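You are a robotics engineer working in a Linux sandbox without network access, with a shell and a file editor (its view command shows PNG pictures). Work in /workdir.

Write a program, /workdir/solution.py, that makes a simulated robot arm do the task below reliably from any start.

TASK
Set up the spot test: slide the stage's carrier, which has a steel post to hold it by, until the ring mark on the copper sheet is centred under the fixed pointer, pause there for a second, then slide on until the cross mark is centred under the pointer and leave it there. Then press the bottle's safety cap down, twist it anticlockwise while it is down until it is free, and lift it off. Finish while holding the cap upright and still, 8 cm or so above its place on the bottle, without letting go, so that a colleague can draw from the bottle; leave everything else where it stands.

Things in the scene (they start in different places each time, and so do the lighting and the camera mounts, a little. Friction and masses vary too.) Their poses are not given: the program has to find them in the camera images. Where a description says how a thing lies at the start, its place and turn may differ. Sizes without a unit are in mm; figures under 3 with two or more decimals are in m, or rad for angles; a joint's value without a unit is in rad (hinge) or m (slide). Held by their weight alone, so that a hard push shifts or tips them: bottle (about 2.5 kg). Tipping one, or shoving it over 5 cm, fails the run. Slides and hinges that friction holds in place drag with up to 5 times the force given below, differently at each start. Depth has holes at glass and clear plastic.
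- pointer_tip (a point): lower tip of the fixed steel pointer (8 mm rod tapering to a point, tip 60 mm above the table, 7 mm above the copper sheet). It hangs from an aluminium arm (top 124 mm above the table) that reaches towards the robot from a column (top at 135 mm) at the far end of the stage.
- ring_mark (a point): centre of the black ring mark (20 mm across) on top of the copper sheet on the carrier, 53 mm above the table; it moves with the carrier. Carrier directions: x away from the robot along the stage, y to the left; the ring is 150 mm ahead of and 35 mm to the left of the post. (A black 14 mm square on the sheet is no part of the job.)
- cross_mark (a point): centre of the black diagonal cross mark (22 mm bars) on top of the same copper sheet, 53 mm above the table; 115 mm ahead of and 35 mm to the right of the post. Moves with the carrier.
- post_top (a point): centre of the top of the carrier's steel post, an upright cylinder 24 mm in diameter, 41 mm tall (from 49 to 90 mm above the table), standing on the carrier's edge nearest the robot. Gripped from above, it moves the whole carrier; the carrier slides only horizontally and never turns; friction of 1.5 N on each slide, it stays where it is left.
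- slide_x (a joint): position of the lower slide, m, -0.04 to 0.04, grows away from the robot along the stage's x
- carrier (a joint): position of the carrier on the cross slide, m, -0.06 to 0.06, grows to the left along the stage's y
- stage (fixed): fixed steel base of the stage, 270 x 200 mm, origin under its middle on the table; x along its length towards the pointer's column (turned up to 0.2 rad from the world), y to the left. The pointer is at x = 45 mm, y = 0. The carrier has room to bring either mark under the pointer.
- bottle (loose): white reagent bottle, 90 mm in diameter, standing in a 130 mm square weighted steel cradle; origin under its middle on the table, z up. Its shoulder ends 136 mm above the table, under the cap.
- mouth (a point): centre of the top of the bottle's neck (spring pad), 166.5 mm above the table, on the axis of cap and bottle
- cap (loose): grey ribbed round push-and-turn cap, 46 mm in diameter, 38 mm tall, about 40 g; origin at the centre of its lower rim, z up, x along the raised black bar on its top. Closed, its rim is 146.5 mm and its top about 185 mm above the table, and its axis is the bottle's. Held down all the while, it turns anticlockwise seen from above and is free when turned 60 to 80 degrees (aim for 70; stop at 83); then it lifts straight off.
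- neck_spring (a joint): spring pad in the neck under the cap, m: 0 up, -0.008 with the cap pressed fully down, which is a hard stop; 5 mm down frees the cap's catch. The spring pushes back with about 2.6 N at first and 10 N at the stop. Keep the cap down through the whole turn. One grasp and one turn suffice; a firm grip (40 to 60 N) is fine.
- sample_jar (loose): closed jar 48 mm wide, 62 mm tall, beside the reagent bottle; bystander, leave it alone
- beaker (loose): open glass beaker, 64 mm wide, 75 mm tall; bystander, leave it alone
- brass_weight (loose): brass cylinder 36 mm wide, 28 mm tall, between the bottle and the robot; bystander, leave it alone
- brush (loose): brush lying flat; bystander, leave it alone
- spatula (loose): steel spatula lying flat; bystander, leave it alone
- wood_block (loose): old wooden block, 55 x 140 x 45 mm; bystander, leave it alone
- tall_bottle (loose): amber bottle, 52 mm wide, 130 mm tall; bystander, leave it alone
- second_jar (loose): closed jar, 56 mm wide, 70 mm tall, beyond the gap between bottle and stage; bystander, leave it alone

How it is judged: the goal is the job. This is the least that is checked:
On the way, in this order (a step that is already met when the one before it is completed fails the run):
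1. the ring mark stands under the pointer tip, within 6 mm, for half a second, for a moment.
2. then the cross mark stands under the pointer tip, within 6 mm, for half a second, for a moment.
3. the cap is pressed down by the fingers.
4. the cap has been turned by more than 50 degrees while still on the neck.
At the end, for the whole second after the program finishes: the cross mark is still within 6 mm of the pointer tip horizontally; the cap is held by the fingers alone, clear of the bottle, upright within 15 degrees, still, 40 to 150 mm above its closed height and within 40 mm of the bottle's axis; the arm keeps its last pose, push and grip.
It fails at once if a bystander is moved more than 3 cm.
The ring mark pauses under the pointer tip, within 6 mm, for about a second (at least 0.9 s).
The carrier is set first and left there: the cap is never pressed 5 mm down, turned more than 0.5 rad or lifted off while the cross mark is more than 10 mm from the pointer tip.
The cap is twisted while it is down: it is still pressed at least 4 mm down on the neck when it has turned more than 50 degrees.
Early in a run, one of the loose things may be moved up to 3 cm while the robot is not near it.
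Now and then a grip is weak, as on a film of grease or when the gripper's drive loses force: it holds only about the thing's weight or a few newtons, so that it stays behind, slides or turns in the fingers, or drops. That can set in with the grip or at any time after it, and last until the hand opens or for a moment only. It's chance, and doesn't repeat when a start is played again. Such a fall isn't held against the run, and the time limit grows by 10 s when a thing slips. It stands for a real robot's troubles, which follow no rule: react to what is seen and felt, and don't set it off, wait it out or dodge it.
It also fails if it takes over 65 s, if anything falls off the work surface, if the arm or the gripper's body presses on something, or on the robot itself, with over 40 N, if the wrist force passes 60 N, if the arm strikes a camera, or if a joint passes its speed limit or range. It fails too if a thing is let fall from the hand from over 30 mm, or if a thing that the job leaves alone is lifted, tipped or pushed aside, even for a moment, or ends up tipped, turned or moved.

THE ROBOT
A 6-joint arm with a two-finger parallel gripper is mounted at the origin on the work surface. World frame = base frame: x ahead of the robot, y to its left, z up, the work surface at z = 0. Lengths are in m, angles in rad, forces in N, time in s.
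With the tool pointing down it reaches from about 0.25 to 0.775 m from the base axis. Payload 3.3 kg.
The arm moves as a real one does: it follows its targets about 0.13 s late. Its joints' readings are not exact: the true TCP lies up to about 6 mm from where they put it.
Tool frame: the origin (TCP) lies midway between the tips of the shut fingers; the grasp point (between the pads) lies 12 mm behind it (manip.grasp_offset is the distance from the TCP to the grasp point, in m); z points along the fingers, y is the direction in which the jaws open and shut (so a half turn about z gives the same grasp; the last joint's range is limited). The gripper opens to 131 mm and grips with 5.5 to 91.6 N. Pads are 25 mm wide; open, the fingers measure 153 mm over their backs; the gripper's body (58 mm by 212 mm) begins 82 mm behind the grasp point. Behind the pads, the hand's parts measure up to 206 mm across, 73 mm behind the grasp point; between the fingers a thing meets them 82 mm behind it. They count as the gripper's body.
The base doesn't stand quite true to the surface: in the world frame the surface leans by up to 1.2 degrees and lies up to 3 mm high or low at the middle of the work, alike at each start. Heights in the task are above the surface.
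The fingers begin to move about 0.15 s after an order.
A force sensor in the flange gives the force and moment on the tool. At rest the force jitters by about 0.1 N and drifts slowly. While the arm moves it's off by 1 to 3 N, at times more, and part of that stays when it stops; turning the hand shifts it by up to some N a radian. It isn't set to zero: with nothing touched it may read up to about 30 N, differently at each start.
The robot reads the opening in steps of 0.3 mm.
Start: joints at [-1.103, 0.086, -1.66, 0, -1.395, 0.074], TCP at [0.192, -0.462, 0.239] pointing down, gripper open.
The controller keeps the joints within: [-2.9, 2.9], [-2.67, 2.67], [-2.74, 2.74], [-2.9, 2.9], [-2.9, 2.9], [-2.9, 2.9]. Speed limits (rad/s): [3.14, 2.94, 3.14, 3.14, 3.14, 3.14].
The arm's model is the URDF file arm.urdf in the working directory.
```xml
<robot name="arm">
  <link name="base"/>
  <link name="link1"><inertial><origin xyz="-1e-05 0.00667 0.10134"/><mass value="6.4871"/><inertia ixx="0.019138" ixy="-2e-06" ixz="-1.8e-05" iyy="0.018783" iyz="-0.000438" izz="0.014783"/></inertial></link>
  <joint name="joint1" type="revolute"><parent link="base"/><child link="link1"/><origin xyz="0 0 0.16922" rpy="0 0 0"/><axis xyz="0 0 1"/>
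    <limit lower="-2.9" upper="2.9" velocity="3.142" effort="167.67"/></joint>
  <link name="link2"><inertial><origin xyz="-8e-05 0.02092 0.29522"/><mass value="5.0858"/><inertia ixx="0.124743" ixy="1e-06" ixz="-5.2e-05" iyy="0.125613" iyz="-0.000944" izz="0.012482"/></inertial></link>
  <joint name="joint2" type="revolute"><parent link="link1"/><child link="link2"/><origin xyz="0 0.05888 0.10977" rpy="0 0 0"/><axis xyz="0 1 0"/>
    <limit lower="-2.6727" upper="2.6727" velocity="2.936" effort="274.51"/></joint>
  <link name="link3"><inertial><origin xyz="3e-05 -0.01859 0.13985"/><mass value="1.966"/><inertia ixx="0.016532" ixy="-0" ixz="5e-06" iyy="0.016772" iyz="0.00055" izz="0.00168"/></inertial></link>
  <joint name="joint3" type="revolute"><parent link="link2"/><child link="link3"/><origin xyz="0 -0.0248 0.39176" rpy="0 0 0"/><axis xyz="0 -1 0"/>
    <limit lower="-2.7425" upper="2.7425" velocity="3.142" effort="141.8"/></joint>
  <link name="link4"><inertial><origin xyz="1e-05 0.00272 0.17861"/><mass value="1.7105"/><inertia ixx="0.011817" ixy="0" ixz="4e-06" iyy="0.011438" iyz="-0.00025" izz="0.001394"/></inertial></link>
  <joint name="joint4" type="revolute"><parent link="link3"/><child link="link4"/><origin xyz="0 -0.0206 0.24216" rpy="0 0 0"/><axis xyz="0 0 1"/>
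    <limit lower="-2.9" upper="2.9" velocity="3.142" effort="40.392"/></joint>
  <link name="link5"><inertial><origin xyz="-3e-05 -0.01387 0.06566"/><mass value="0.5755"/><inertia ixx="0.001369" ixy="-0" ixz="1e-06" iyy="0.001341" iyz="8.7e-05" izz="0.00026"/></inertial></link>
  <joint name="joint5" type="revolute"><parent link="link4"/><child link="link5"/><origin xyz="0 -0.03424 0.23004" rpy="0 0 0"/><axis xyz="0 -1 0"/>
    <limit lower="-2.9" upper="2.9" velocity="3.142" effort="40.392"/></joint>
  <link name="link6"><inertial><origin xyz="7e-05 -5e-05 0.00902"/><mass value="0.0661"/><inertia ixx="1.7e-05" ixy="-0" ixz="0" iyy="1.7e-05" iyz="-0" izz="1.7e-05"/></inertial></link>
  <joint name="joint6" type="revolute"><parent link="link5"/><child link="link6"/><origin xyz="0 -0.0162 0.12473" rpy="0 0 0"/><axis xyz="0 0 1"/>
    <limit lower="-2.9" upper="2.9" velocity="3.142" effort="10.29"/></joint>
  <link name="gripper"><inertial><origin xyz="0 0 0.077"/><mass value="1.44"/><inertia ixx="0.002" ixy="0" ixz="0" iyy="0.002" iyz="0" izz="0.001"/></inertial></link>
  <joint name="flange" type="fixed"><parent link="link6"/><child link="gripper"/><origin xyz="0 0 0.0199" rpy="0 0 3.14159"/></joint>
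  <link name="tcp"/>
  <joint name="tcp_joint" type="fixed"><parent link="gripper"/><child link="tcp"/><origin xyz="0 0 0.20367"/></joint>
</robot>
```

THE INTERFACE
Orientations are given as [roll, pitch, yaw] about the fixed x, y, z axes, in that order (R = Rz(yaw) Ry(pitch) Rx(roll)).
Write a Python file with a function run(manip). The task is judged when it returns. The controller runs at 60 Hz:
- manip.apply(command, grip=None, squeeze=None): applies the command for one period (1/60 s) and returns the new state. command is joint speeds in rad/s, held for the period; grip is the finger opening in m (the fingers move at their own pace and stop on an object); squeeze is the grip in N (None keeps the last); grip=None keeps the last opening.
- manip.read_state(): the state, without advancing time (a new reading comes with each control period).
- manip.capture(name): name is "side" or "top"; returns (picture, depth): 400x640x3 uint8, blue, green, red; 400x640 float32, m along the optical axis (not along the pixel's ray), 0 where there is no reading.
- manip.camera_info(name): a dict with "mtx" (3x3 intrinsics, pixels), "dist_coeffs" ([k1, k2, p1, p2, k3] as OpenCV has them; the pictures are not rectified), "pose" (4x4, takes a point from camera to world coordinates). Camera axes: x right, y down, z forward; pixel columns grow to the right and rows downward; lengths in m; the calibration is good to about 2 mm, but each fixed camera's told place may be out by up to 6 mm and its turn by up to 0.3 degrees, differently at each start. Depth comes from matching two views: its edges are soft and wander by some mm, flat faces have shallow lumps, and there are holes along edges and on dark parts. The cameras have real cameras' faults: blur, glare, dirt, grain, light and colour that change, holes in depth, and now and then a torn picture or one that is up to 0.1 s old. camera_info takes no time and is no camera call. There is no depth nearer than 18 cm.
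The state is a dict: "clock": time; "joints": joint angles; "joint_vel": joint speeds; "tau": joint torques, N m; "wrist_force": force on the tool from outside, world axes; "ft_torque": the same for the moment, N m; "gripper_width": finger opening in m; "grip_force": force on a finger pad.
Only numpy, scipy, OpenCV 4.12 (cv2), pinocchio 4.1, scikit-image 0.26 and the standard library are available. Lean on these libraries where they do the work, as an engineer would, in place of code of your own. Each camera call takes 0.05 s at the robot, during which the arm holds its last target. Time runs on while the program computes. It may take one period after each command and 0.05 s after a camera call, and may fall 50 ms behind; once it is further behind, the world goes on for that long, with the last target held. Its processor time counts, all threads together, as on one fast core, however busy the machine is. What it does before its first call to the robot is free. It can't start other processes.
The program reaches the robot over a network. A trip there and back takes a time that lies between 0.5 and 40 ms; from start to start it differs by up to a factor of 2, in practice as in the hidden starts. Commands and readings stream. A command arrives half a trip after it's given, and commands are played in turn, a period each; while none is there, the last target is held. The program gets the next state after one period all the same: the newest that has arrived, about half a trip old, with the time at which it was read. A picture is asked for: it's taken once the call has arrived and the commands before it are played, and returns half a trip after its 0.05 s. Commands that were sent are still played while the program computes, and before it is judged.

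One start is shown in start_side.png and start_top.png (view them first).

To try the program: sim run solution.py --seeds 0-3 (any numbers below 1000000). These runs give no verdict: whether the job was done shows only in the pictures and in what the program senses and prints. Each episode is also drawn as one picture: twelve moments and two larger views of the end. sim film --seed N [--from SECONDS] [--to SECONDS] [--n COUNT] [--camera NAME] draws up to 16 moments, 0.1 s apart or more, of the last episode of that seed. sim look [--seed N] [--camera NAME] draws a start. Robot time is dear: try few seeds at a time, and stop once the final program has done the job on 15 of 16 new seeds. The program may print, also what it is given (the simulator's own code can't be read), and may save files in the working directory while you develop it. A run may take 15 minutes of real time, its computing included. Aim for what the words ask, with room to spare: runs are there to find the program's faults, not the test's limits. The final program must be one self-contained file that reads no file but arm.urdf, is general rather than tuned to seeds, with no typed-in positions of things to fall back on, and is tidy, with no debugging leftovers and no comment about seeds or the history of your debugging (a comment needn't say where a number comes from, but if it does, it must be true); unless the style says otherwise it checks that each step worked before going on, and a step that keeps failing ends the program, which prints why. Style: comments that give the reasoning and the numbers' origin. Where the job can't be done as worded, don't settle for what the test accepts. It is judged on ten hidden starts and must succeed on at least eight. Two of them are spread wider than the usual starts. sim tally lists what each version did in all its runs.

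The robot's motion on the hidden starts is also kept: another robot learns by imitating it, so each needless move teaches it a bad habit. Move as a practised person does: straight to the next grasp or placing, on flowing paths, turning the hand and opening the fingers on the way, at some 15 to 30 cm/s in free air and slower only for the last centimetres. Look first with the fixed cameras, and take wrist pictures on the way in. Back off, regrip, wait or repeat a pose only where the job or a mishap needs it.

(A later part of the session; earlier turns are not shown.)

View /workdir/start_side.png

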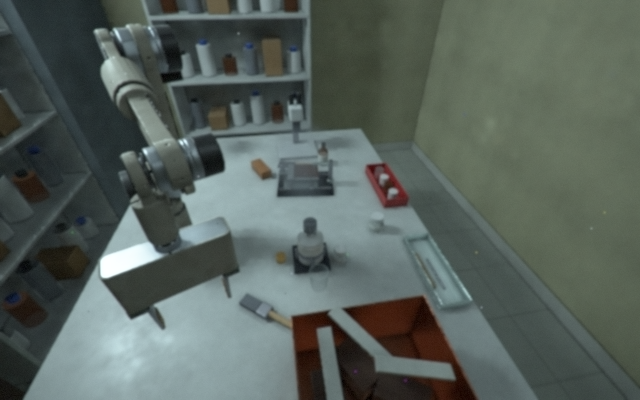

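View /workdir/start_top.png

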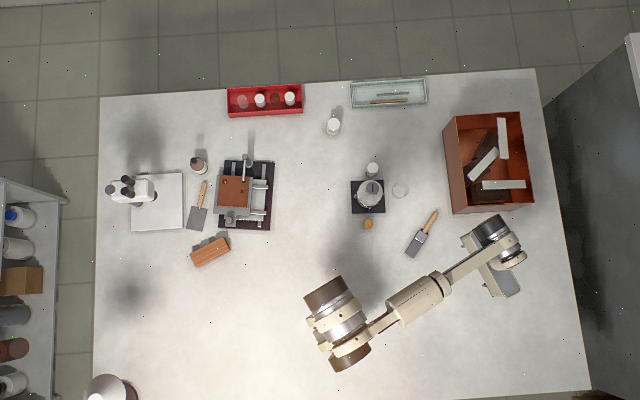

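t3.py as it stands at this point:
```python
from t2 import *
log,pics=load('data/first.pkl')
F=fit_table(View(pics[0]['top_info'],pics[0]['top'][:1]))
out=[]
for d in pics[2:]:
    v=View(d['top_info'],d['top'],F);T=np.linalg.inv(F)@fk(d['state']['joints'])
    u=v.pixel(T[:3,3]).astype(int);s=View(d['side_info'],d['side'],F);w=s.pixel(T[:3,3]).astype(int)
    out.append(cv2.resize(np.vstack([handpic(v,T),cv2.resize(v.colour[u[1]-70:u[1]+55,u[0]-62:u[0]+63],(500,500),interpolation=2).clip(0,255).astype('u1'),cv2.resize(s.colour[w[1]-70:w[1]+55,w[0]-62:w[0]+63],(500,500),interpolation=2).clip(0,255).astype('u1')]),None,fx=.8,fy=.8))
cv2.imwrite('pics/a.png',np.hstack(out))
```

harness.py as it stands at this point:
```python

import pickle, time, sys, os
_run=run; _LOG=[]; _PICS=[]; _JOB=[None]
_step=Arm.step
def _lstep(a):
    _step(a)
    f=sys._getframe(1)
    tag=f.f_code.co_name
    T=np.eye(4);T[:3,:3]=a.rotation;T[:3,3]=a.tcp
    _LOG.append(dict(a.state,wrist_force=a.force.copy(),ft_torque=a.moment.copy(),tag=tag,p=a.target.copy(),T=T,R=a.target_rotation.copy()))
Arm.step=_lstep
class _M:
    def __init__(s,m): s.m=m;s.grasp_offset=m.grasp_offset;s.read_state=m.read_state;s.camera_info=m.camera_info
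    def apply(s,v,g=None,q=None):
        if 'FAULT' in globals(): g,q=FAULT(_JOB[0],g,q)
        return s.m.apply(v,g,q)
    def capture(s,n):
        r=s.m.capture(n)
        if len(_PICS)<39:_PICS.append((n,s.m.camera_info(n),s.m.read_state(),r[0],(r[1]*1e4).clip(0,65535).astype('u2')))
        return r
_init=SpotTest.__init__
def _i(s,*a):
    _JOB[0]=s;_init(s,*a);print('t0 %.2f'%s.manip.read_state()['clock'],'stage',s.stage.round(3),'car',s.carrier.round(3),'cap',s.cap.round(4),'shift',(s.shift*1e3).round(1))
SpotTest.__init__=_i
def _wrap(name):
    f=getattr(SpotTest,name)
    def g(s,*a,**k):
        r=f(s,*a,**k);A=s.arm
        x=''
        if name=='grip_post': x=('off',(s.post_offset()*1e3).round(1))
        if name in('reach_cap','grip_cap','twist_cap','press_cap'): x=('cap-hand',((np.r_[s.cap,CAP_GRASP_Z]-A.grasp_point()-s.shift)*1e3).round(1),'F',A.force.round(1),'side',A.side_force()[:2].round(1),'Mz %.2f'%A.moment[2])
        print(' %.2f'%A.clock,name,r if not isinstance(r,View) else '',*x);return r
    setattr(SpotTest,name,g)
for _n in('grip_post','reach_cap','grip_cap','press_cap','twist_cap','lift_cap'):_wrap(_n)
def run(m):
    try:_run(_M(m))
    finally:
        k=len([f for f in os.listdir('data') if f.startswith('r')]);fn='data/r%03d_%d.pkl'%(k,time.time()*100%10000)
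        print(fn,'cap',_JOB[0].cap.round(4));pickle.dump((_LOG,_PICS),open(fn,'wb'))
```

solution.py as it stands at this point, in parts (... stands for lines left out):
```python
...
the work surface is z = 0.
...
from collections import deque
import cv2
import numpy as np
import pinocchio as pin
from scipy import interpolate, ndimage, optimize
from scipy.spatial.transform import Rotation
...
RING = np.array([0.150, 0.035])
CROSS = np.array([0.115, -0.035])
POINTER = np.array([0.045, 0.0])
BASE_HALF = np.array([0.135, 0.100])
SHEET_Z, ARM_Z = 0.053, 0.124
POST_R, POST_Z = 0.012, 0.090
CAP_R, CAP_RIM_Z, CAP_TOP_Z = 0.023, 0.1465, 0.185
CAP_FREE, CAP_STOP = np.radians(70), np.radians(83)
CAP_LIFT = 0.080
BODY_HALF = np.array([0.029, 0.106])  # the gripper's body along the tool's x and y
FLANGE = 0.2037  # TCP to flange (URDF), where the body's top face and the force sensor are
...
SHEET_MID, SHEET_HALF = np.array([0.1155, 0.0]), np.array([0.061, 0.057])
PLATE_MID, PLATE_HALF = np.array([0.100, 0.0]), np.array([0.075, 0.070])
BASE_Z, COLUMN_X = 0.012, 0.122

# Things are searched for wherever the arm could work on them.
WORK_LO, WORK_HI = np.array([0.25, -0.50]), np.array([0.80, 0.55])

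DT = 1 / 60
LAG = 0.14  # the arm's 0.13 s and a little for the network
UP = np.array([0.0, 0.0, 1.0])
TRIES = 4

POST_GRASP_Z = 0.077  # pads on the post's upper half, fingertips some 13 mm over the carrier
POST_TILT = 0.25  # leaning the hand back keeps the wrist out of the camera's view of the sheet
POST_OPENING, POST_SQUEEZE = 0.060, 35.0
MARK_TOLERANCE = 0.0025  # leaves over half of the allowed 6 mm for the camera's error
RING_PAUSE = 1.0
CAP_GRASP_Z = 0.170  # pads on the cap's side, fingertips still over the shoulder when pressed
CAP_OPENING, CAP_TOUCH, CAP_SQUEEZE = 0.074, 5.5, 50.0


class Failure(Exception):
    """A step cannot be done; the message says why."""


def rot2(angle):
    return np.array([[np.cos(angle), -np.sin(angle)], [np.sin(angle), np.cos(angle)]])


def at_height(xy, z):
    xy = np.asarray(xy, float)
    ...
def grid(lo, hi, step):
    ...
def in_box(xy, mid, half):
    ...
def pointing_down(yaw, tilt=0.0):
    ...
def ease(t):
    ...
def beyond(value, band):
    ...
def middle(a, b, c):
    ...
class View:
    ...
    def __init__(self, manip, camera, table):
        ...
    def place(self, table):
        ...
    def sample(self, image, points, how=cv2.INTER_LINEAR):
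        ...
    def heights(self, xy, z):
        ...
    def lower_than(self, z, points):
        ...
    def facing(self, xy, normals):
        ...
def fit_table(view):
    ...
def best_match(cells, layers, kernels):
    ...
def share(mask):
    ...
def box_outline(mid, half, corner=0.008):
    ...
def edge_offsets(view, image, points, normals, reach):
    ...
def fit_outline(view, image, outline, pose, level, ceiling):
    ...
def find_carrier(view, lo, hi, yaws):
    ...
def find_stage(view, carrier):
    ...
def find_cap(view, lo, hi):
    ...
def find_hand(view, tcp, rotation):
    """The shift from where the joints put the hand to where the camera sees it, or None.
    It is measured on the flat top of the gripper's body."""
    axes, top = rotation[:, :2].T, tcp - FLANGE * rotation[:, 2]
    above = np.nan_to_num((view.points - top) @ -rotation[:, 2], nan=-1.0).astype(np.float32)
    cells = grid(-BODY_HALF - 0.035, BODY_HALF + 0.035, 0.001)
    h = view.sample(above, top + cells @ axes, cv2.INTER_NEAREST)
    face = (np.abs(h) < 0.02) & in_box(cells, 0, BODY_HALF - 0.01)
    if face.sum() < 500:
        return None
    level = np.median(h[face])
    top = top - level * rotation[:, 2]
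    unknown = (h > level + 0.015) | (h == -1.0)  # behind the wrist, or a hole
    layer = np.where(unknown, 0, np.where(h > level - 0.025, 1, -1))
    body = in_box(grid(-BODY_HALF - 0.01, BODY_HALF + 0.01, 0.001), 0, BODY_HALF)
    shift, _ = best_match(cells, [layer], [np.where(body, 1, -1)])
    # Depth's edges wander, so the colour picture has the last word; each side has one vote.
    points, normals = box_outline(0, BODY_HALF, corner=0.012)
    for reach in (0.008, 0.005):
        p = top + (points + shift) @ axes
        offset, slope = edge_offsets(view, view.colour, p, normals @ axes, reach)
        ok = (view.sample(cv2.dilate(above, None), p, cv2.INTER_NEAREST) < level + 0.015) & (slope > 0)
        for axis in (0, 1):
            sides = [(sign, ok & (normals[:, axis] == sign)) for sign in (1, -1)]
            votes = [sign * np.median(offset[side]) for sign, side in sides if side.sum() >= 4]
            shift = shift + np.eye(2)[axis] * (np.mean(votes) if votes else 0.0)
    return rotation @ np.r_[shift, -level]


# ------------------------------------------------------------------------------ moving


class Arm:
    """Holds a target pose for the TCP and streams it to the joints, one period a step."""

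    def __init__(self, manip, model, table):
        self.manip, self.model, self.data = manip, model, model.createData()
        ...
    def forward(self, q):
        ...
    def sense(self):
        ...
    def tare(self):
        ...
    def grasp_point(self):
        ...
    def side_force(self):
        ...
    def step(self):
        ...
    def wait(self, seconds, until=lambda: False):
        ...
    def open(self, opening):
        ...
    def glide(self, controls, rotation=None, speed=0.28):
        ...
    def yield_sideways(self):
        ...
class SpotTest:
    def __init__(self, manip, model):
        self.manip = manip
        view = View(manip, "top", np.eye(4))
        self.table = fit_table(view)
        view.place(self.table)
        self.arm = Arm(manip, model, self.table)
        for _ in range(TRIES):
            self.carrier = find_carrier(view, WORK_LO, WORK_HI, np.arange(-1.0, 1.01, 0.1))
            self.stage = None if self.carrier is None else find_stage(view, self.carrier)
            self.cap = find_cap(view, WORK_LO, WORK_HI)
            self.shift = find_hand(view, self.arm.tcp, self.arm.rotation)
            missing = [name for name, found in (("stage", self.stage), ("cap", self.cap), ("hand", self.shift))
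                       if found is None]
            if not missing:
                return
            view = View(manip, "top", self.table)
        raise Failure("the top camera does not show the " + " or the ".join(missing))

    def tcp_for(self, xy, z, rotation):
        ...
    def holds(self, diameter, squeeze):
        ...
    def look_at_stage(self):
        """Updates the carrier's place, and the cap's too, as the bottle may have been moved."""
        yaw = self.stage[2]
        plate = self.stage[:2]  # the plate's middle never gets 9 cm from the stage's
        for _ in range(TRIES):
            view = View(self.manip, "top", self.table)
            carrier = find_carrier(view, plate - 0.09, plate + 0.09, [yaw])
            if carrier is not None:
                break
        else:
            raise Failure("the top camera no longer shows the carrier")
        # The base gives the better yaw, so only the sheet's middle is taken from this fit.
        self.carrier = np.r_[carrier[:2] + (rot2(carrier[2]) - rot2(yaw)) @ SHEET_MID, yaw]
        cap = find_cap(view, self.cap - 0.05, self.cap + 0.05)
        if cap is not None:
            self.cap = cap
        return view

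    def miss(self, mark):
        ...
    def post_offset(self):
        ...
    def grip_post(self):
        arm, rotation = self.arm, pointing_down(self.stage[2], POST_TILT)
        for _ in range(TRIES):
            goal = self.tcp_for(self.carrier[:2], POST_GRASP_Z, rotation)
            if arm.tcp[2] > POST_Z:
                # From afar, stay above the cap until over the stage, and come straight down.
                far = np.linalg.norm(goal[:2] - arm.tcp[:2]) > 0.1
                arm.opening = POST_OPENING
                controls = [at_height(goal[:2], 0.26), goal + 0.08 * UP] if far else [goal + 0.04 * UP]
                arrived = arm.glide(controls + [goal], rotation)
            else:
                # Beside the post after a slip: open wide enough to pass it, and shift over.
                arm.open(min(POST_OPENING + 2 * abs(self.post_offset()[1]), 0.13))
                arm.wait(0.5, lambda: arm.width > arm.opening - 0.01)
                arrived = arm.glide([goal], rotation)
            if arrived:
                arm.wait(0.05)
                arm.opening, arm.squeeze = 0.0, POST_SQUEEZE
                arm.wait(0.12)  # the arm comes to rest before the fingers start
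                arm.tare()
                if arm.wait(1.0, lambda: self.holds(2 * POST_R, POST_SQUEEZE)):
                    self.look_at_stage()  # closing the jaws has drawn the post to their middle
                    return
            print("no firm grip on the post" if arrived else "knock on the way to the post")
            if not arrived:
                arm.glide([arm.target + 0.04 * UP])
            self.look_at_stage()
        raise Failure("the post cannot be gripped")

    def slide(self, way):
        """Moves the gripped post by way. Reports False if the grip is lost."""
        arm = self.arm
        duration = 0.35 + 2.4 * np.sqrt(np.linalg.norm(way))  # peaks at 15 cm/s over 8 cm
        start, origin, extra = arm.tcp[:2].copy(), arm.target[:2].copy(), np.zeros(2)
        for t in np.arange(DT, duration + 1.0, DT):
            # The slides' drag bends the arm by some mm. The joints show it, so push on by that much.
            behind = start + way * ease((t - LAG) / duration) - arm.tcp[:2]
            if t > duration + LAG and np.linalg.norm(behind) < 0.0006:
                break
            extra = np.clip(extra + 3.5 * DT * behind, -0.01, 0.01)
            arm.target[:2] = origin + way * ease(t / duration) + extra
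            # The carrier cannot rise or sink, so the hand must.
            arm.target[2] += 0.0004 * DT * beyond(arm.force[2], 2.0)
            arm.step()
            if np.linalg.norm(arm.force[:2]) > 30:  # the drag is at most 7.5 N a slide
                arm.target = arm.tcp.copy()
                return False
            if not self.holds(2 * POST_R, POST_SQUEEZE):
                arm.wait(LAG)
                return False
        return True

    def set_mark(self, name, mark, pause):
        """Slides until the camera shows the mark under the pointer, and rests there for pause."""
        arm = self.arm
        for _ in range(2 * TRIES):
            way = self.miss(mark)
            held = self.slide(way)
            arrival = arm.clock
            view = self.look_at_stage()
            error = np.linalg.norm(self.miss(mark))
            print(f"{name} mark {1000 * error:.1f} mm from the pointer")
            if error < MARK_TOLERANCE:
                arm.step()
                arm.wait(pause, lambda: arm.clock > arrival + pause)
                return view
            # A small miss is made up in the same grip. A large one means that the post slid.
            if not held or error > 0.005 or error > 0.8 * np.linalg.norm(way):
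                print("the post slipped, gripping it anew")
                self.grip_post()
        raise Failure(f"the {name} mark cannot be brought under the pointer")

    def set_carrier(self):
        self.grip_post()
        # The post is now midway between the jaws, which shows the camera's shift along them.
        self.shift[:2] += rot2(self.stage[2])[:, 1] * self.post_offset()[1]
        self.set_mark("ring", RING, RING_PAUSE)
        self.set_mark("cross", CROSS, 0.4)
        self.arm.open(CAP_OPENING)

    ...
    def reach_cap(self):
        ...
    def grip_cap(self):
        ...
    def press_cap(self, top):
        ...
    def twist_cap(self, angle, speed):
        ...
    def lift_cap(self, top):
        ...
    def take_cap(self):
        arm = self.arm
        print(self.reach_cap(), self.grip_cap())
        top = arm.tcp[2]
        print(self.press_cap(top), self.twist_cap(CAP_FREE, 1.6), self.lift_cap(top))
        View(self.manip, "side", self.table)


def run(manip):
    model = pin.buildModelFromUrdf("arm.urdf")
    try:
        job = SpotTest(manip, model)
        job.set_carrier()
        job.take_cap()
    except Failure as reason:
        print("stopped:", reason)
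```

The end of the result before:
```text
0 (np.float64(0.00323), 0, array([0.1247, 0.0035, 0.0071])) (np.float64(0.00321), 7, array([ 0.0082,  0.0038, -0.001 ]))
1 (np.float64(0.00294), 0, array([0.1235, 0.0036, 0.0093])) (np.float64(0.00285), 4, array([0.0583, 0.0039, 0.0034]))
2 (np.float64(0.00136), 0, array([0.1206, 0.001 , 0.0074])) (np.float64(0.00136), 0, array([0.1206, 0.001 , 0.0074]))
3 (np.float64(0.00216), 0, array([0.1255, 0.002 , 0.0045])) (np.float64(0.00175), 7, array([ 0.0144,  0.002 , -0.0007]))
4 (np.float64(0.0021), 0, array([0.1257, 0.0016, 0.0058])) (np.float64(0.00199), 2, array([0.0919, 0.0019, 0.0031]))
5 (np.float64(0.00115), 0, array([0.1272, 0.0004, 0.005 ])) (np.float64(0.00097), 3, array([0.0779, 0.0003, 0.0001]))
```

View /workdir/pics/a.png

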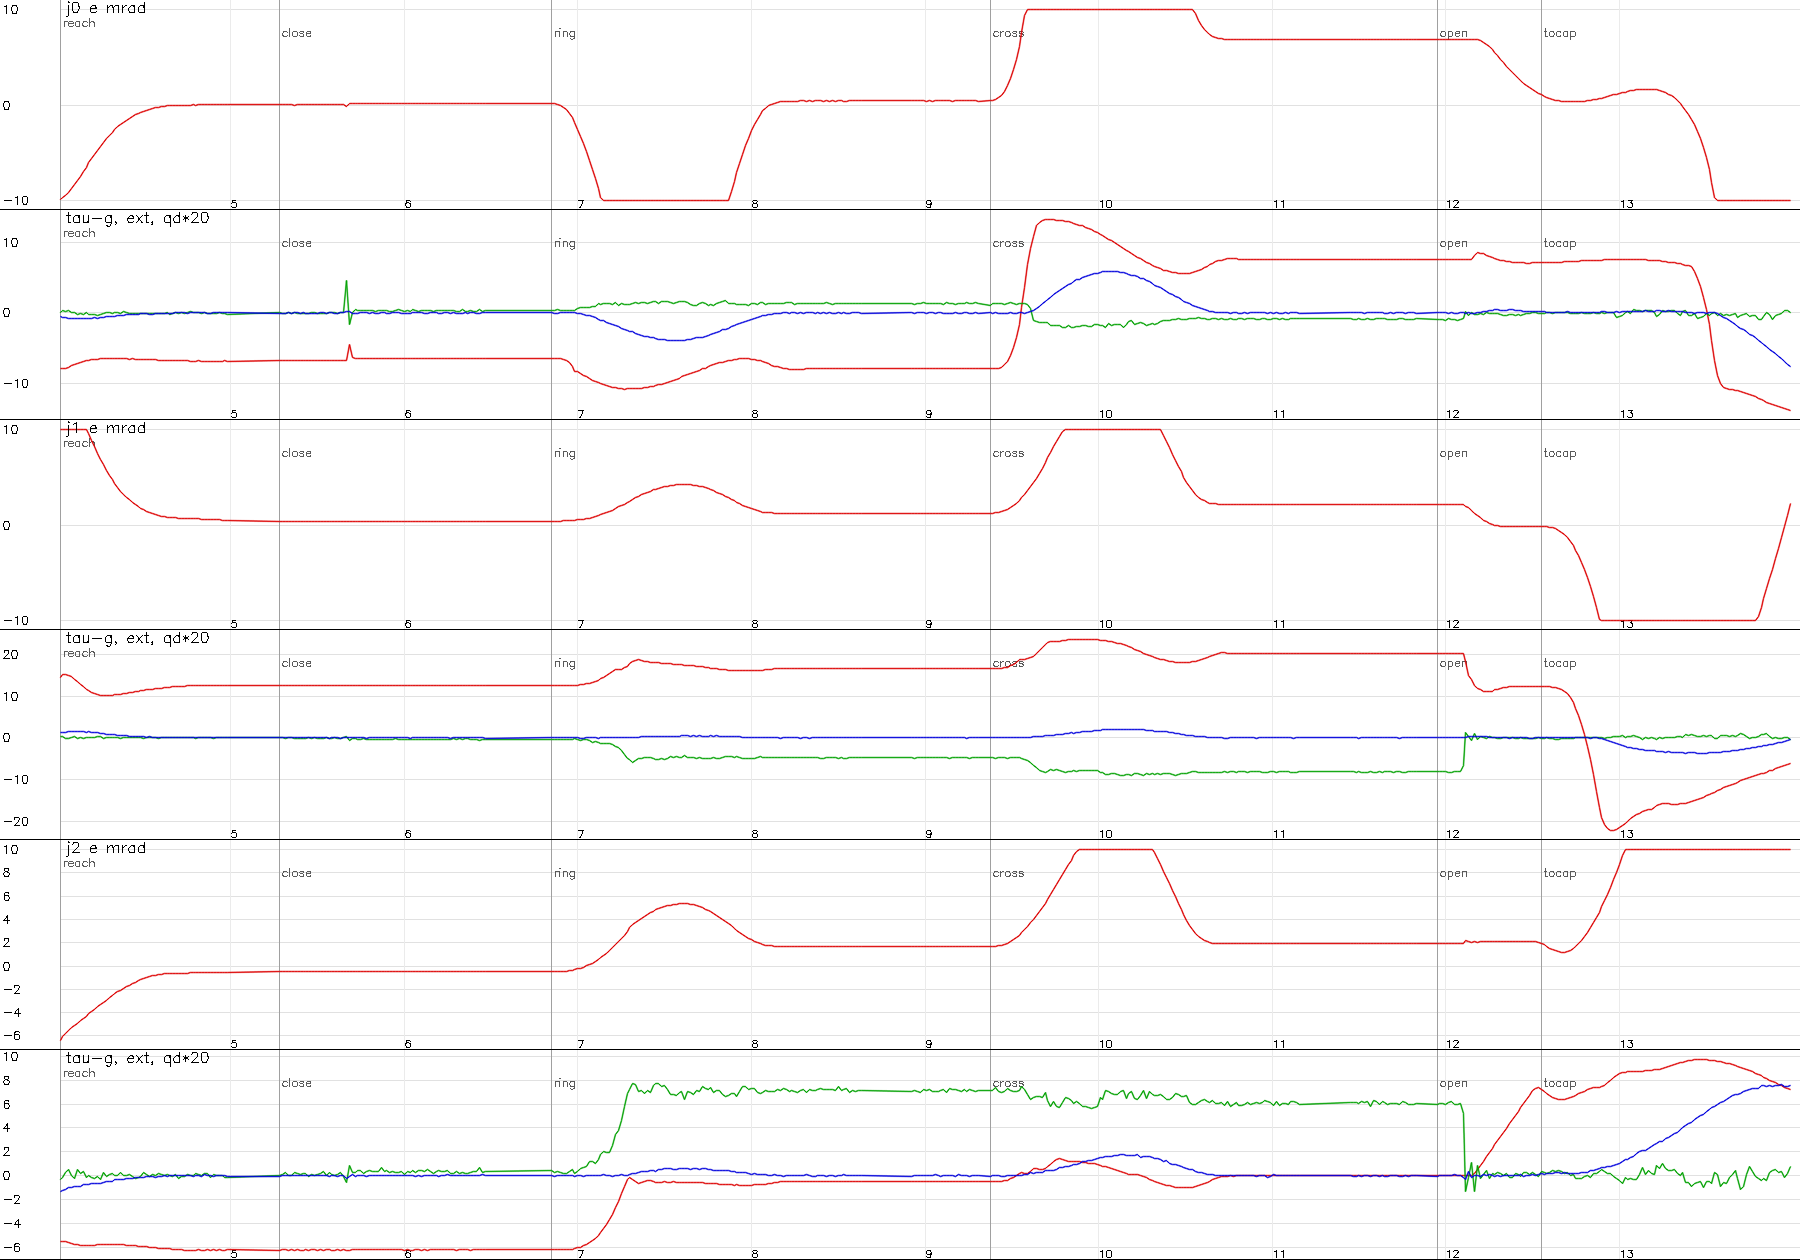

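```bash
cd /workdir; cat > off.py <<'E'
import pickle,glob,numpy as np,cv2
import solution as S
class Fake:
    def __init__(s,p): s.p=list(p);s.i=0
    def capture(s,n):
        r=s.p[s.i];s.i+=1;assert r[0]==n;s.info=r[1];s.state=r[2];return r[3],r[4].astype('f4')/1e4
    def camera_info(s,n): return s.info
def views(f):
    log,p=pickle.load(open(f,'rb'));m=Fake(p);v=S.View(m,'top',np.eye(4));T=S.fit_table(v);v.place(T);v.state=m.state;v.name='top';out=[v]
    while m.i+3<=len(p):
        n=p[m.i][0];v=S.View(m,n,T);v.state=m.state;v.name=n;out.append(v)
    return log,out,T
E
cat > t4.py <<'E'
from off import *
out=[]
for f in sorted(glob.glob('data/r00[0-2]*')):
    log,vs,T=views(f);v=vs[-1];tcp=log[-1]['T'][:3,3];R=log[-1]['T'][:3,:3]
    P=v.points.reshape(-1,3);Q=(P-tcp)@R;k=(abs(Q[:,0])<.07)&(abs(Q[:,1])<.07)&(P[:,2]>.1)&(P[:,2]<.35)
    im=np.full((750,400,3),255,'u1')
    for q,p in zip(Q[k],P[k]):
        if abs(q[1])<.015: cv2.circle(im,(int(200+q[0]*3000),int((.35-p[2])*3000)),2,(0,0,255),-1)
    for z in np.arange(.1,.35,.02): cv2.putText(im,'%.2f'%z,(0,int((.35-z)*3000)),0,.4,0)
    c=(tcp-v.pose[:3,3])@v.pose[:3,:3]@v.mtx.T;u=(c[:2]/c[2]).astype(int)
    out.append(np.vstack([im,cv2.resize(v.colour[u[1]-35:u[1]+45,u[0]-40:u[0]+40],(400,400),interpolation=2).clip(0,255).astype('u1')]));print(tcp)
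cv2.imwrite('pics/a.png',np.hstack(out))
E
python3 t4.py
```

View /workdir/pics/a.png

```text
[ 0.64240189 -0.27376783  0.2319187 ]
[ 0.41305608 -0.21262377  0.23063678]
[ 0.47257088 -0.11403444  0.23574604]
```

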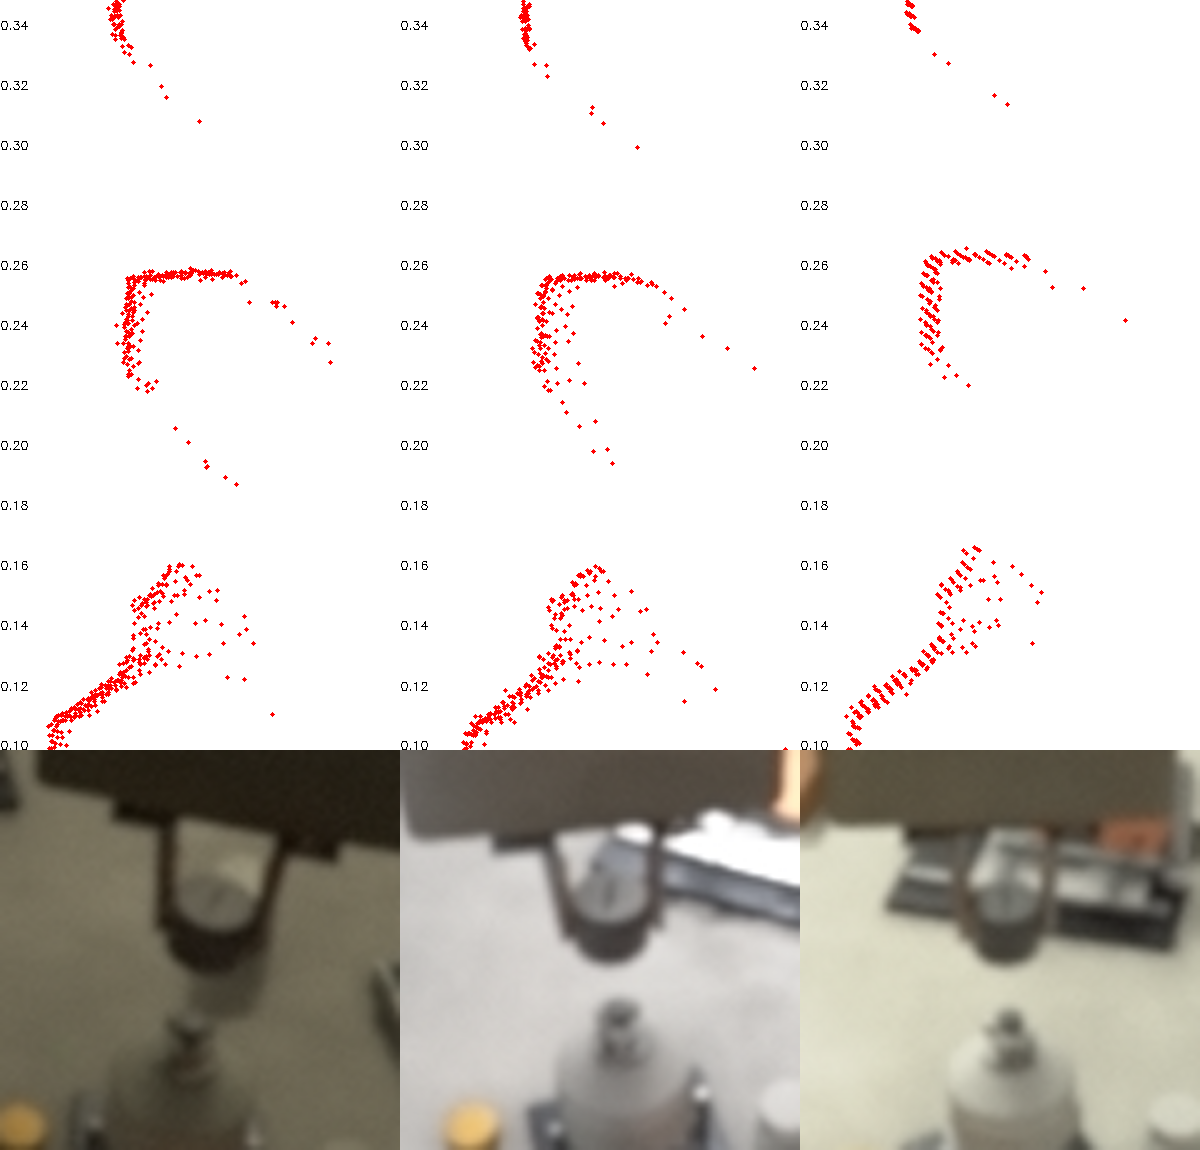

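```bash
cd /workdir; python3 - <<'E'
s=open('solution.py').read()
s=s.replace("LAG = 0.14  # the arm's 0.13 s and a little for the network","LAG = 0.13")
a=s.index("        for t in np.arange(DT, duration + 1.0, DT):");b=s.index("            arm.step()\n            if np.linalg.norm(arm.force[:2]) > 30")
s=s[:a]+'''        for t in np.arange(DT, duration + 0.7, DT):
            # Under load the arm stops some mm short. The joints show it, so push on by that much.
            behind = start + way * ease((t - LAG) / duration) - arm.tcp[:2]
            if t > duration + LAG and behind @ way < 0.0007 * np.linalg.norm(way):
                break
            extra = np.clip(extra + 3.0 * DT * beyond(behind, 0.0003), -0.01, 0.01)
            arm.target[:2] = origin + way * ease(t / duration) + extra
            # The carrier cannot rise or sink, so the hand must.
            arm.target[2] += 0.0004 * DT * beyond(arm.force[2], 6.0)
'''+s[b:]
s=s.replace('''            if error < MARK_TOLERANCE:
                arm.step()
                arm.wait(pause, lambda: arm.clock > arrival + pause)
                return view
''','''            if error < MARK_TOLERANCE:
                arm.wait(pause, lambda: arm.clock >= arrival + pause)
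                return
''').replace("            view = self.look_at_stage()\n            error","            self.look_at_stage()\n            error").replace("            self.cap = cap\n        return view\n","            self.cap = cap\n")
s=s.replace('self.set_mark("cross", CROSS, 0.4)','self.set_mark("cross", CROSS, 0.0)')
s=s.replace('''    return rotation @ np.r_[shift, -level]
''','''    return rotation @ np.r_[shift, -level]


def cap_height(view, xy, towards, ceiling):
    """The height of the cap's top over the place xy in a side view, or None if no cap is there.
    Only a strip through xy along towards is used, which passes between the fingers."""
    p = view.points[(view.height > CAP_TOP_Z - 0.012) & (view.height < ceiling)]
    z = p[in_box((p[:, :2] - xy) @ rot2(towards), 0, (0.04, 0.012)), 2]
    # Over half of the cap's points are on its top, the rest lower down on its side.
    return np.percentile(z, 75) if len(z) >= 25 else None
''')
a=s.index("    # The cap\n");b=s.index("def run(manip)")
s=s[:a]+'''    # The cap

    def cap_rotation(self):
        """The hand's orientation for the cap as far as it is turned. It is chosen so that the
        twist ends with the cap in the side camera's sight, between the fingers."""
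        sight = self.cap - self.manip.camera_info("side")["pose"][:2, 3]
        return pointing_down(np.arctan2(sight[1], sight[0]) - CAP_FREE + (self.turned or 0.0))

    def reach_cap(self):
        """Brings the open fingers around the cap; from elsewhere, in one arc."""
        arm, rotation = self.arm, self.cap_rotation()
        goal = self.tcp_for(self.cap, CAP_GRASP_Z, rotation)
        # Control points 29 cm high carry the leading finger some 2 cm over the cap's top.
        far = np.linalg.norm(goal[:2] - arm.tcp[:2]) > 0.02
        controls = [at_height(arm.target[:2], 0.29), at_height(goal[:2], 0.29)] if far else []
        if not arm.glide(controls + [goal], rotation):
            raise Astray("knock on the way to the cap")

    def look_for_cap(self):
        """Swings the hand up and aside, out of the top camera's way, and finds the cap anew."""
        arm = self.arm
        aside = at_height(rot2(0.6) @ self.cap, 0.27)
        arm.glide([at_height(arm.target[:2], 0.29), aside])
        arm.wait(2 * LAG)
        cap = find_cap(View(self.manip, "top", self.table), self.cap - 0.08, self.cap + 0.08)
        if cap is None:
            raise Failure("the cap is no longer on the bottle")
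        self.cap = cap

    def feel_cap(self):
        """One period with the cap in the fingers and on the neck."""
        arm = self.arm
        arm.yield_sideways()
        arm.step()
        if not self.holds(2 * CAP_R, CAP_SQUEEZE):
            raise Slip("the grip on the cap gave way")

    def grip_cap(self):
        """Closes softly while the hand centres itself on the cap, then squeezes."""
        arm = self.arm
        arm.squeeze = CAP_TOUCH
        for k in range(round(1.5 / DT)):
            # Quick while the pads are far from the cap, and slow for the last 5 mm on each side.
            arm.opening -= DT * (0.15 if arm.opening > 2 * CAP_R + 0.01 else 0.05)
            if k == 16:  # the arm is at rest by now, and the pads are still clear of the cap
                arm.tare()
            elif k > 16:
                arm.yield_sideways()
            arm.step()
            if arm.width < 2 * CAP_R + 0.0005:
                break
        arm.opening, arm.squeeze = 0.0, CAP_SQUEEZE
        if not arm.wait(0.5, lambda: self.holds(2 * CAP_R, CAP_SQUEEZE)):
            if abs(arm.width - 2 * CAP_R) > 0.003:
                raise Astray("the cap is not between the fingers")
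            raise Slip("the grip on the cap stays weak")
        # The jaws have centred the hand, which makes this the place to come back to.
        self.shift[:2] = self.cap - arm.grasp_point()[:2]

    def press_cap(self, closed):
        """Presses the cap onto its stop, 8 mm under the TCP height closed. There the force
        passes the spring's 10 N; if it does not, the fingers are sliding down the cap."""
        arm = self.arm
        for _ in range(round(2.5 / DT)):
            depth, force = closed - arm.tcp[2], arm.force[2]
            if depth > 0.0105:
                raise Slip("the fingers slid down the cap")
            if (depth > 0.0065 and force > 10.5) or (depth > 0.0055 and force > 20):
                return
            if force > 25:
                break
            arm.target[2] -= DT * (0.018 if closed - arm.target[2] < 0.0075 else 0.005)
            self.feel_cap()
        raise Astray("the cap does not go down")

    def twist_cap(self, angle, speed):
        """Turns the pressed cap by angle, or as far as its stop, keeping self.turned up to date."""
        arm = self.arm
        start, origin, before = arm.rotation, arm.target_rotation, self.turned
        duration = max(1.875 * abs(angle) / speed, 0.4)  # minimum jerk peaks at 1.875 times its mean
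        for t in np.arange(DT, duration + LAG, DT):
            arm.target_rotation = pin.exp3(UP * angle * ease(t / duration)) @ origin
            arm.target[2] += 0.0004 * DT * beyond(arm.force[2] - 15, 3.0)  # 12 to 18 N: on the stop
            self.feel_cap()
            turned = pin.log3(arm.rotation @ start.T)[2]
            if before is not None:
                self.turned = before + turned
            if arm.force[2] < 6:  # the spring's force with the cap only 4 mm down
                raise Slip("the cap came up in the fingers")
            if angle > 0 and -arm.moment[2] > 0.4:  # it takes about 0.1 N m to turn
                arm.target_rotation = pin.exp3(UP * turned) @ origin
                self.turned = CAP_STOP
                return

    def free_cap(self):
        if self.turned is None:
            # How far the cap went is unknown, so feel slowly for its stop and measure from there.
            self.twist_cap(CAP_STOP + 0.2, 0.5)
            if self.turned is None:
                raise Slip("the cap turned in the fingers")
        else:
            self.twist_cap(CAP_FREE - self.turned, 1.6)
        if self.turned == CAP_STOP:
            self.twist_cap(CAP_FREE - CAP_STOP, 1.0)

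    def lift_cap(self, closed):
        """Lifts the cap straight off, slowly until it is past its catch."""
        arm = self.arm
        arm.target[:2] = arm.tcp[:2]
        goal, speed = closed + CAP_LIFT, 0.0
        while goal - arm.target[2] > 0.0002:
            limit = 0.03 if arm.tcp[2] < closed + 0.002 else 0.18
            speed = min(speed + 0.6 * DT, limit, np.sqrt(goal - arm.target[2]))
            arm.target[2] += speed * DT
            arm.step()
            if arm.force[2] < -8:  # a third of the bottle's weight
                arm.target[2], self.turned = closed - 0.003, None
                raise Slip("the cap is still caught")
            if not self.holds(2 * CAP_R, CAP_SQUEEZE):
                return
        arm.wait(LAG + 0.1)

    def check_cap(self, closed):
        """Makes sure that the lifted cap is held firmly and has not slid down the pads."""
        arm = self.arm
        if self.holds(2 * CAP_R, CAP_SQUEEZE):
            view = View(self.manip, "side", np.eye(4))
            view.place(fit_table(view))
            expected = CAP_TOP_Z + arm.tcp[2] - closed
            seen = cap_height(view, self.cap, np.arctan2(*arm.rotation[1::-1, 0]), expected + 0.02)
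            arm.step()
            if self.holds(2 * CAP_R, CAP_SQUEEZE) and (seen is None or seen > expected - 0.008):
                print("cap held", "out of the side camera's sight" if seen is None
                      else f"{1000 * (seen - CAP_TOP_Z):.0f} mm above its place")
                return
        if abs(arm.width - 2 * CAP_R) > 0.003:
            raise Slip("the cap slid out of the fingers")
        # Still in the fingers: put it back on the neck, since only there can they let go of it.
        arm.glide([at_height(arm.target[:2], closed)])
        arm.wait(LAG)
        raise Slip("the cap is sliding in the fingers")

    def take_cap(self):
        arm = self.arm
        for _ in range(TRIES + 1):
            try:
                self.reach_cap()
                self.grip_cap()
                closed = arm.tcp[2]
                if self.turned is None or abs(self.turned - CAP_FREE) > np.radians(4):
                    self.press_cap(closed)
                    self.free_cap()
                self.lift_cap(closed)
                self.check_cap(closed)
                return
            except (Slip, Astray) as trouble:
                print(f"{trouble}; taking a new grip")
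                arm.target_rotation = pointing_down(np.arctan2(*arm.rotation[1::-1, 0]))
                arm.open(CAP_OPENING)
                if isinstance(trouble, Astray):
                    self.look_for_cap()
        raise Failure("the cap cannot be taken off")


'''+s[b:]
s=s.replace('''def rot2(angle):''','''class Slip(Exception):
    """The cap did not follow the fingers; a new grip in the same place may mend that."""


class Astray(Exception):
    """The cap is not where it was thought to be."""


def rot2(angle):''')
s=s.replace('''        self.arm = Arm(manip, model, self.table)
''','''        self.arm = Arm(manip, model, self.table)
        self.turned = 0.0  # how far the cap has been turned; None when that is unknown
''')
open('solution.py','w').write(s)
h=open('harness.py').read()
h=h.replace("""        if 'FAULT' in globals(): g,q=FAULT(_JOB[0],g,q)
        return s.m.apply(v,g,q)""","""        if 'FAULT' in globals(): return FAULT(s.m,_JOB[0],v,g,q)
        return s.m.apply(v,g,q)""").replace("""    tag=f.f_code.co_name
""","""    if f.f_code.co_name=='feel_cap':f=f.f_back
    tag=f.f_code.co_name
""").replace("'twist_cap','lift_cap'","'twist_cap','lift_cap','slide'")
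open('harness.py','w').write(h)
E
cat > faults.py <<'E'

# A stand-in for grease: the fingers are really eased off while the readings stay those of a firm grip.
_F=dict(on=False,done=0,t=None)
def FAULT(m,job,v,g,q):
    A=job.arm;f=sys._getframe();names=set()
    while f: names.add(f.f_code.co_name);f=f.f_back
    if not _F['on'] and _F['done']<len(PLAN):
        where,after,w=PLAN[_F['done']]
        if where in names:
            if _F['t'] is None:_F['t']=A.clock
            if A.clock-_F['t']>after:_F.update(on=True,w=w,w0=A.width,t=None,done=_F['done']+1,z=A.tcp[2]);print('  FAULT on',where,round(A.clock,2))
    if _F['on'] and g is not None and g>.05:_F['on']=False
    if not _F['on']: return m.apply(v,g,q)
    gone=_F['w0']>.04 and (A.tcp[2]>max(_F['z'],.183)+.012)
    st=dict(m.apply(v,0 if gone else _F['w'],q))
    if not gone: st.update(gripper_width=_F['w0'],grip_force=q)
    return st
E
mk(){ (cat solution.py harness.py faults.py; echo "PLAN=$2") > $1; }
mk f1.py "[('slide',0.15,.0245),('twist_cap',.5,.0465),('lift_cap',.95,.0465)]"; sim run f1.py --seeds 4,5
```

```text
seed 4: ran (33.36 s, 0.31 s of it while the program computed)
  peaks (forces smoothed over 0.04 s; joint_speed as a share of its limit): {'wrist_N': 37.14, 'joint_speed': 0.48}
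  printed:
    t0 0.42 stage [0.582 0.192 0.533] car [0.48  0.173 0.533] cap [ 0.4067 -0.1391] shift [-5.3  0.9 -0.3]
     4.52 grip_post None off [-1.2 -4.2]
      FAULT on slide 4.71
     5.79 slide True
    ring mark 1.8 mm from the pointer
     7.95 slide True
    cross mark 1.1 mm from the pointer
     10.99 reach_cap None cap-hand [-0.3 -0.3 -2. ] F [ 1.1 -0.1 -0.6] side [1.6 0.6] Mz 0.00
     11.51 grip_cap None cap-hand [ 0.   0.  -0.6] F [ 0.2  0.  -0. ] side [ 0. -0.] Mz 0.00
     12.38 press_cap None cap-hand [-0.   0.   7.4] F [-1.   1.3 11.5] side [-1.3  1.5] Mz -0.00
      FAULT on twist_cap 12.89
    the cap came up in the fingers; taking a new grip
     13.78 reach_cap None cap-hand [1.4 0.1 3.8] F [-0.2 -0.9 -0.7] side [-0. -0.] Mz 0.00
     14.29 grip_cap None cap-hand [ 0.   0.  -0.2] F [-0.4 -0.2 -1.3] side [ 0.2 -0.4] Mz 0.00
    the cap does not go down; taking a new grip
     19.85 reach_cap None cap-hand [-0.4 -0.5 -1.8] F [-0.6 -0.5 -0. ] side [-0.1  0. ] Mz -0.01
     20.37 grip_cap None cap-hand [ 0.   0.  -0.7] F [-1.1  1.1  1.4] side [-0.7  1.1] Mz 0.00
    the cap does not go down; taking a new grip
     25.44 reach_cap None cap-hand [-0.4 -0.5 -1.8] F [ 0.2  0.5 -1.2] side [0.  0.1] Mz 0.00
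     25.96 grip_cap None cap-hand [ 0.   0.  -0.6] F [-3.2  4.3  4.9] side [-3.5  4.3] Mz -0.01
    the cap does not go down; taking a new grip
     31.05 reach_cap None cap-hand [-0.4 -0.4 -1.9] F [ 0.   0.1 -0.5] side [-0.  0.] Mz -0.00
     31.57 grip_cap None cap-hand [ 0.   0.  -0.6] F [-2.8  2.9  5.1] side [-2.5  3.2] Mz -0.01
    the grip on the cap gave way; taking a new grip
    stopped: the cap cannot be taken off
    data/r003_6077.pkl cap [ 0.4078 -0.1395]
seed 5: ran (40.82 s, 0.33 s of it while the program computed)
  peaks (forces smoothed over 0.04 s; joint_speed as a share of its limit): {'wrist_N': 35.22, 'joint_speed': 0.48}
  printed:
    t0 0.41 stage [0.564 0.279 0.17 ] car [0.443 0.268 0.167] cap [ 0.43   -0.1608] shift [-2.5  0.8  5.2]
    knock on the way to the post
     6.39 grip_post None off [-0.6 -1.6]
      FAULT on slide 6.58
     7.55 slide True
    ring mark 6.1 mm from the pointer
    the post slipped, gripping it anew
     8.88 grip_post None off [-0.7 -0.2]
     9.70 slide True
    ring mark 0.5 mm from the pointer
     11.86 slide True
    cross mark 1.8 mm from the pointer
     15.31 reach_cap None cap-hand [-0.3 -0.3 -1.9] F [ 0.7  0.3 -0.8] side [1.9 0.8] Mz -0.05
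     15.82 grip_cap None cap-hand [ 0.   0.  -0.7] F [0.3 3.5 2.6] side [0.3 4.3] Mz -0.04
     16.66 press_cap None cap-hand [-0.   0.   7.3] F [-0.4  1.5 10.5] side [-0.8  1.7] Mz -0.00
      FAULT on twist_cap 17.18
    the cap came up in the fingers; taking a new grip
     18.06 reach_cap None cap-hand [ 0.6 -1.5  3.1] F [0.9 0.3 1. ] side [ 0.1 -0.1] Mz 0.02
     18.57 grip_cap None cap-hand [ 0.  0. -0.] F [-0.3  0.8 -0.3] side [-0.4  0.5] Mz -0.00
    the cap does not go down; taking a new grip
     24.21 reach_cap None cap-hand [-0.3  0.  -2. ] F [-0.2 -0.1  0.2] side [-0.1  0. ] Mz 0.00
     24.73 grip_cap None cap-hand [ 0.   0.  -0.6] F [-5.1  3.4  6. ] side [-5.   3.4] Mz 0.01
    the cap does not go down; taking a new grip
     29.97 reach_cap None cap-hand [-0.3  0.  -2. ] F [ 0.5 -0.  -0. ] side [0.  0.1] Mz -0.00
     30.48 grip_cap None cap-hand [ 0.   0.  -0.6] F [-4.8  4.   5.9] side [-5.2  3.8] Mz 0.00
    the cap does not go down; taking a new grip
     35.73 reach_cap None cap-hand [-0.3  0.  -2. ] F [-0.3  0.4  0.6] side [-0.2  0.2] Mz -0.01
     36.24 grip_cap None cap-hand [ 0.   0.  -0.6] F [-4.5  3.2  6.1] side [-4.8  3.3] Mz -0.01
    the cap does not go down; taking a new grip
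    stopped: the cap cannot be taken off
    data/r004_6756.pkl cap [ 0.4312 -0.1612]
seed 4 drawn, picture: /workdir/pics/film_10_4.png
seed 5 drawn, picture: /workdir/pics/film_10_5.png
2 run
```

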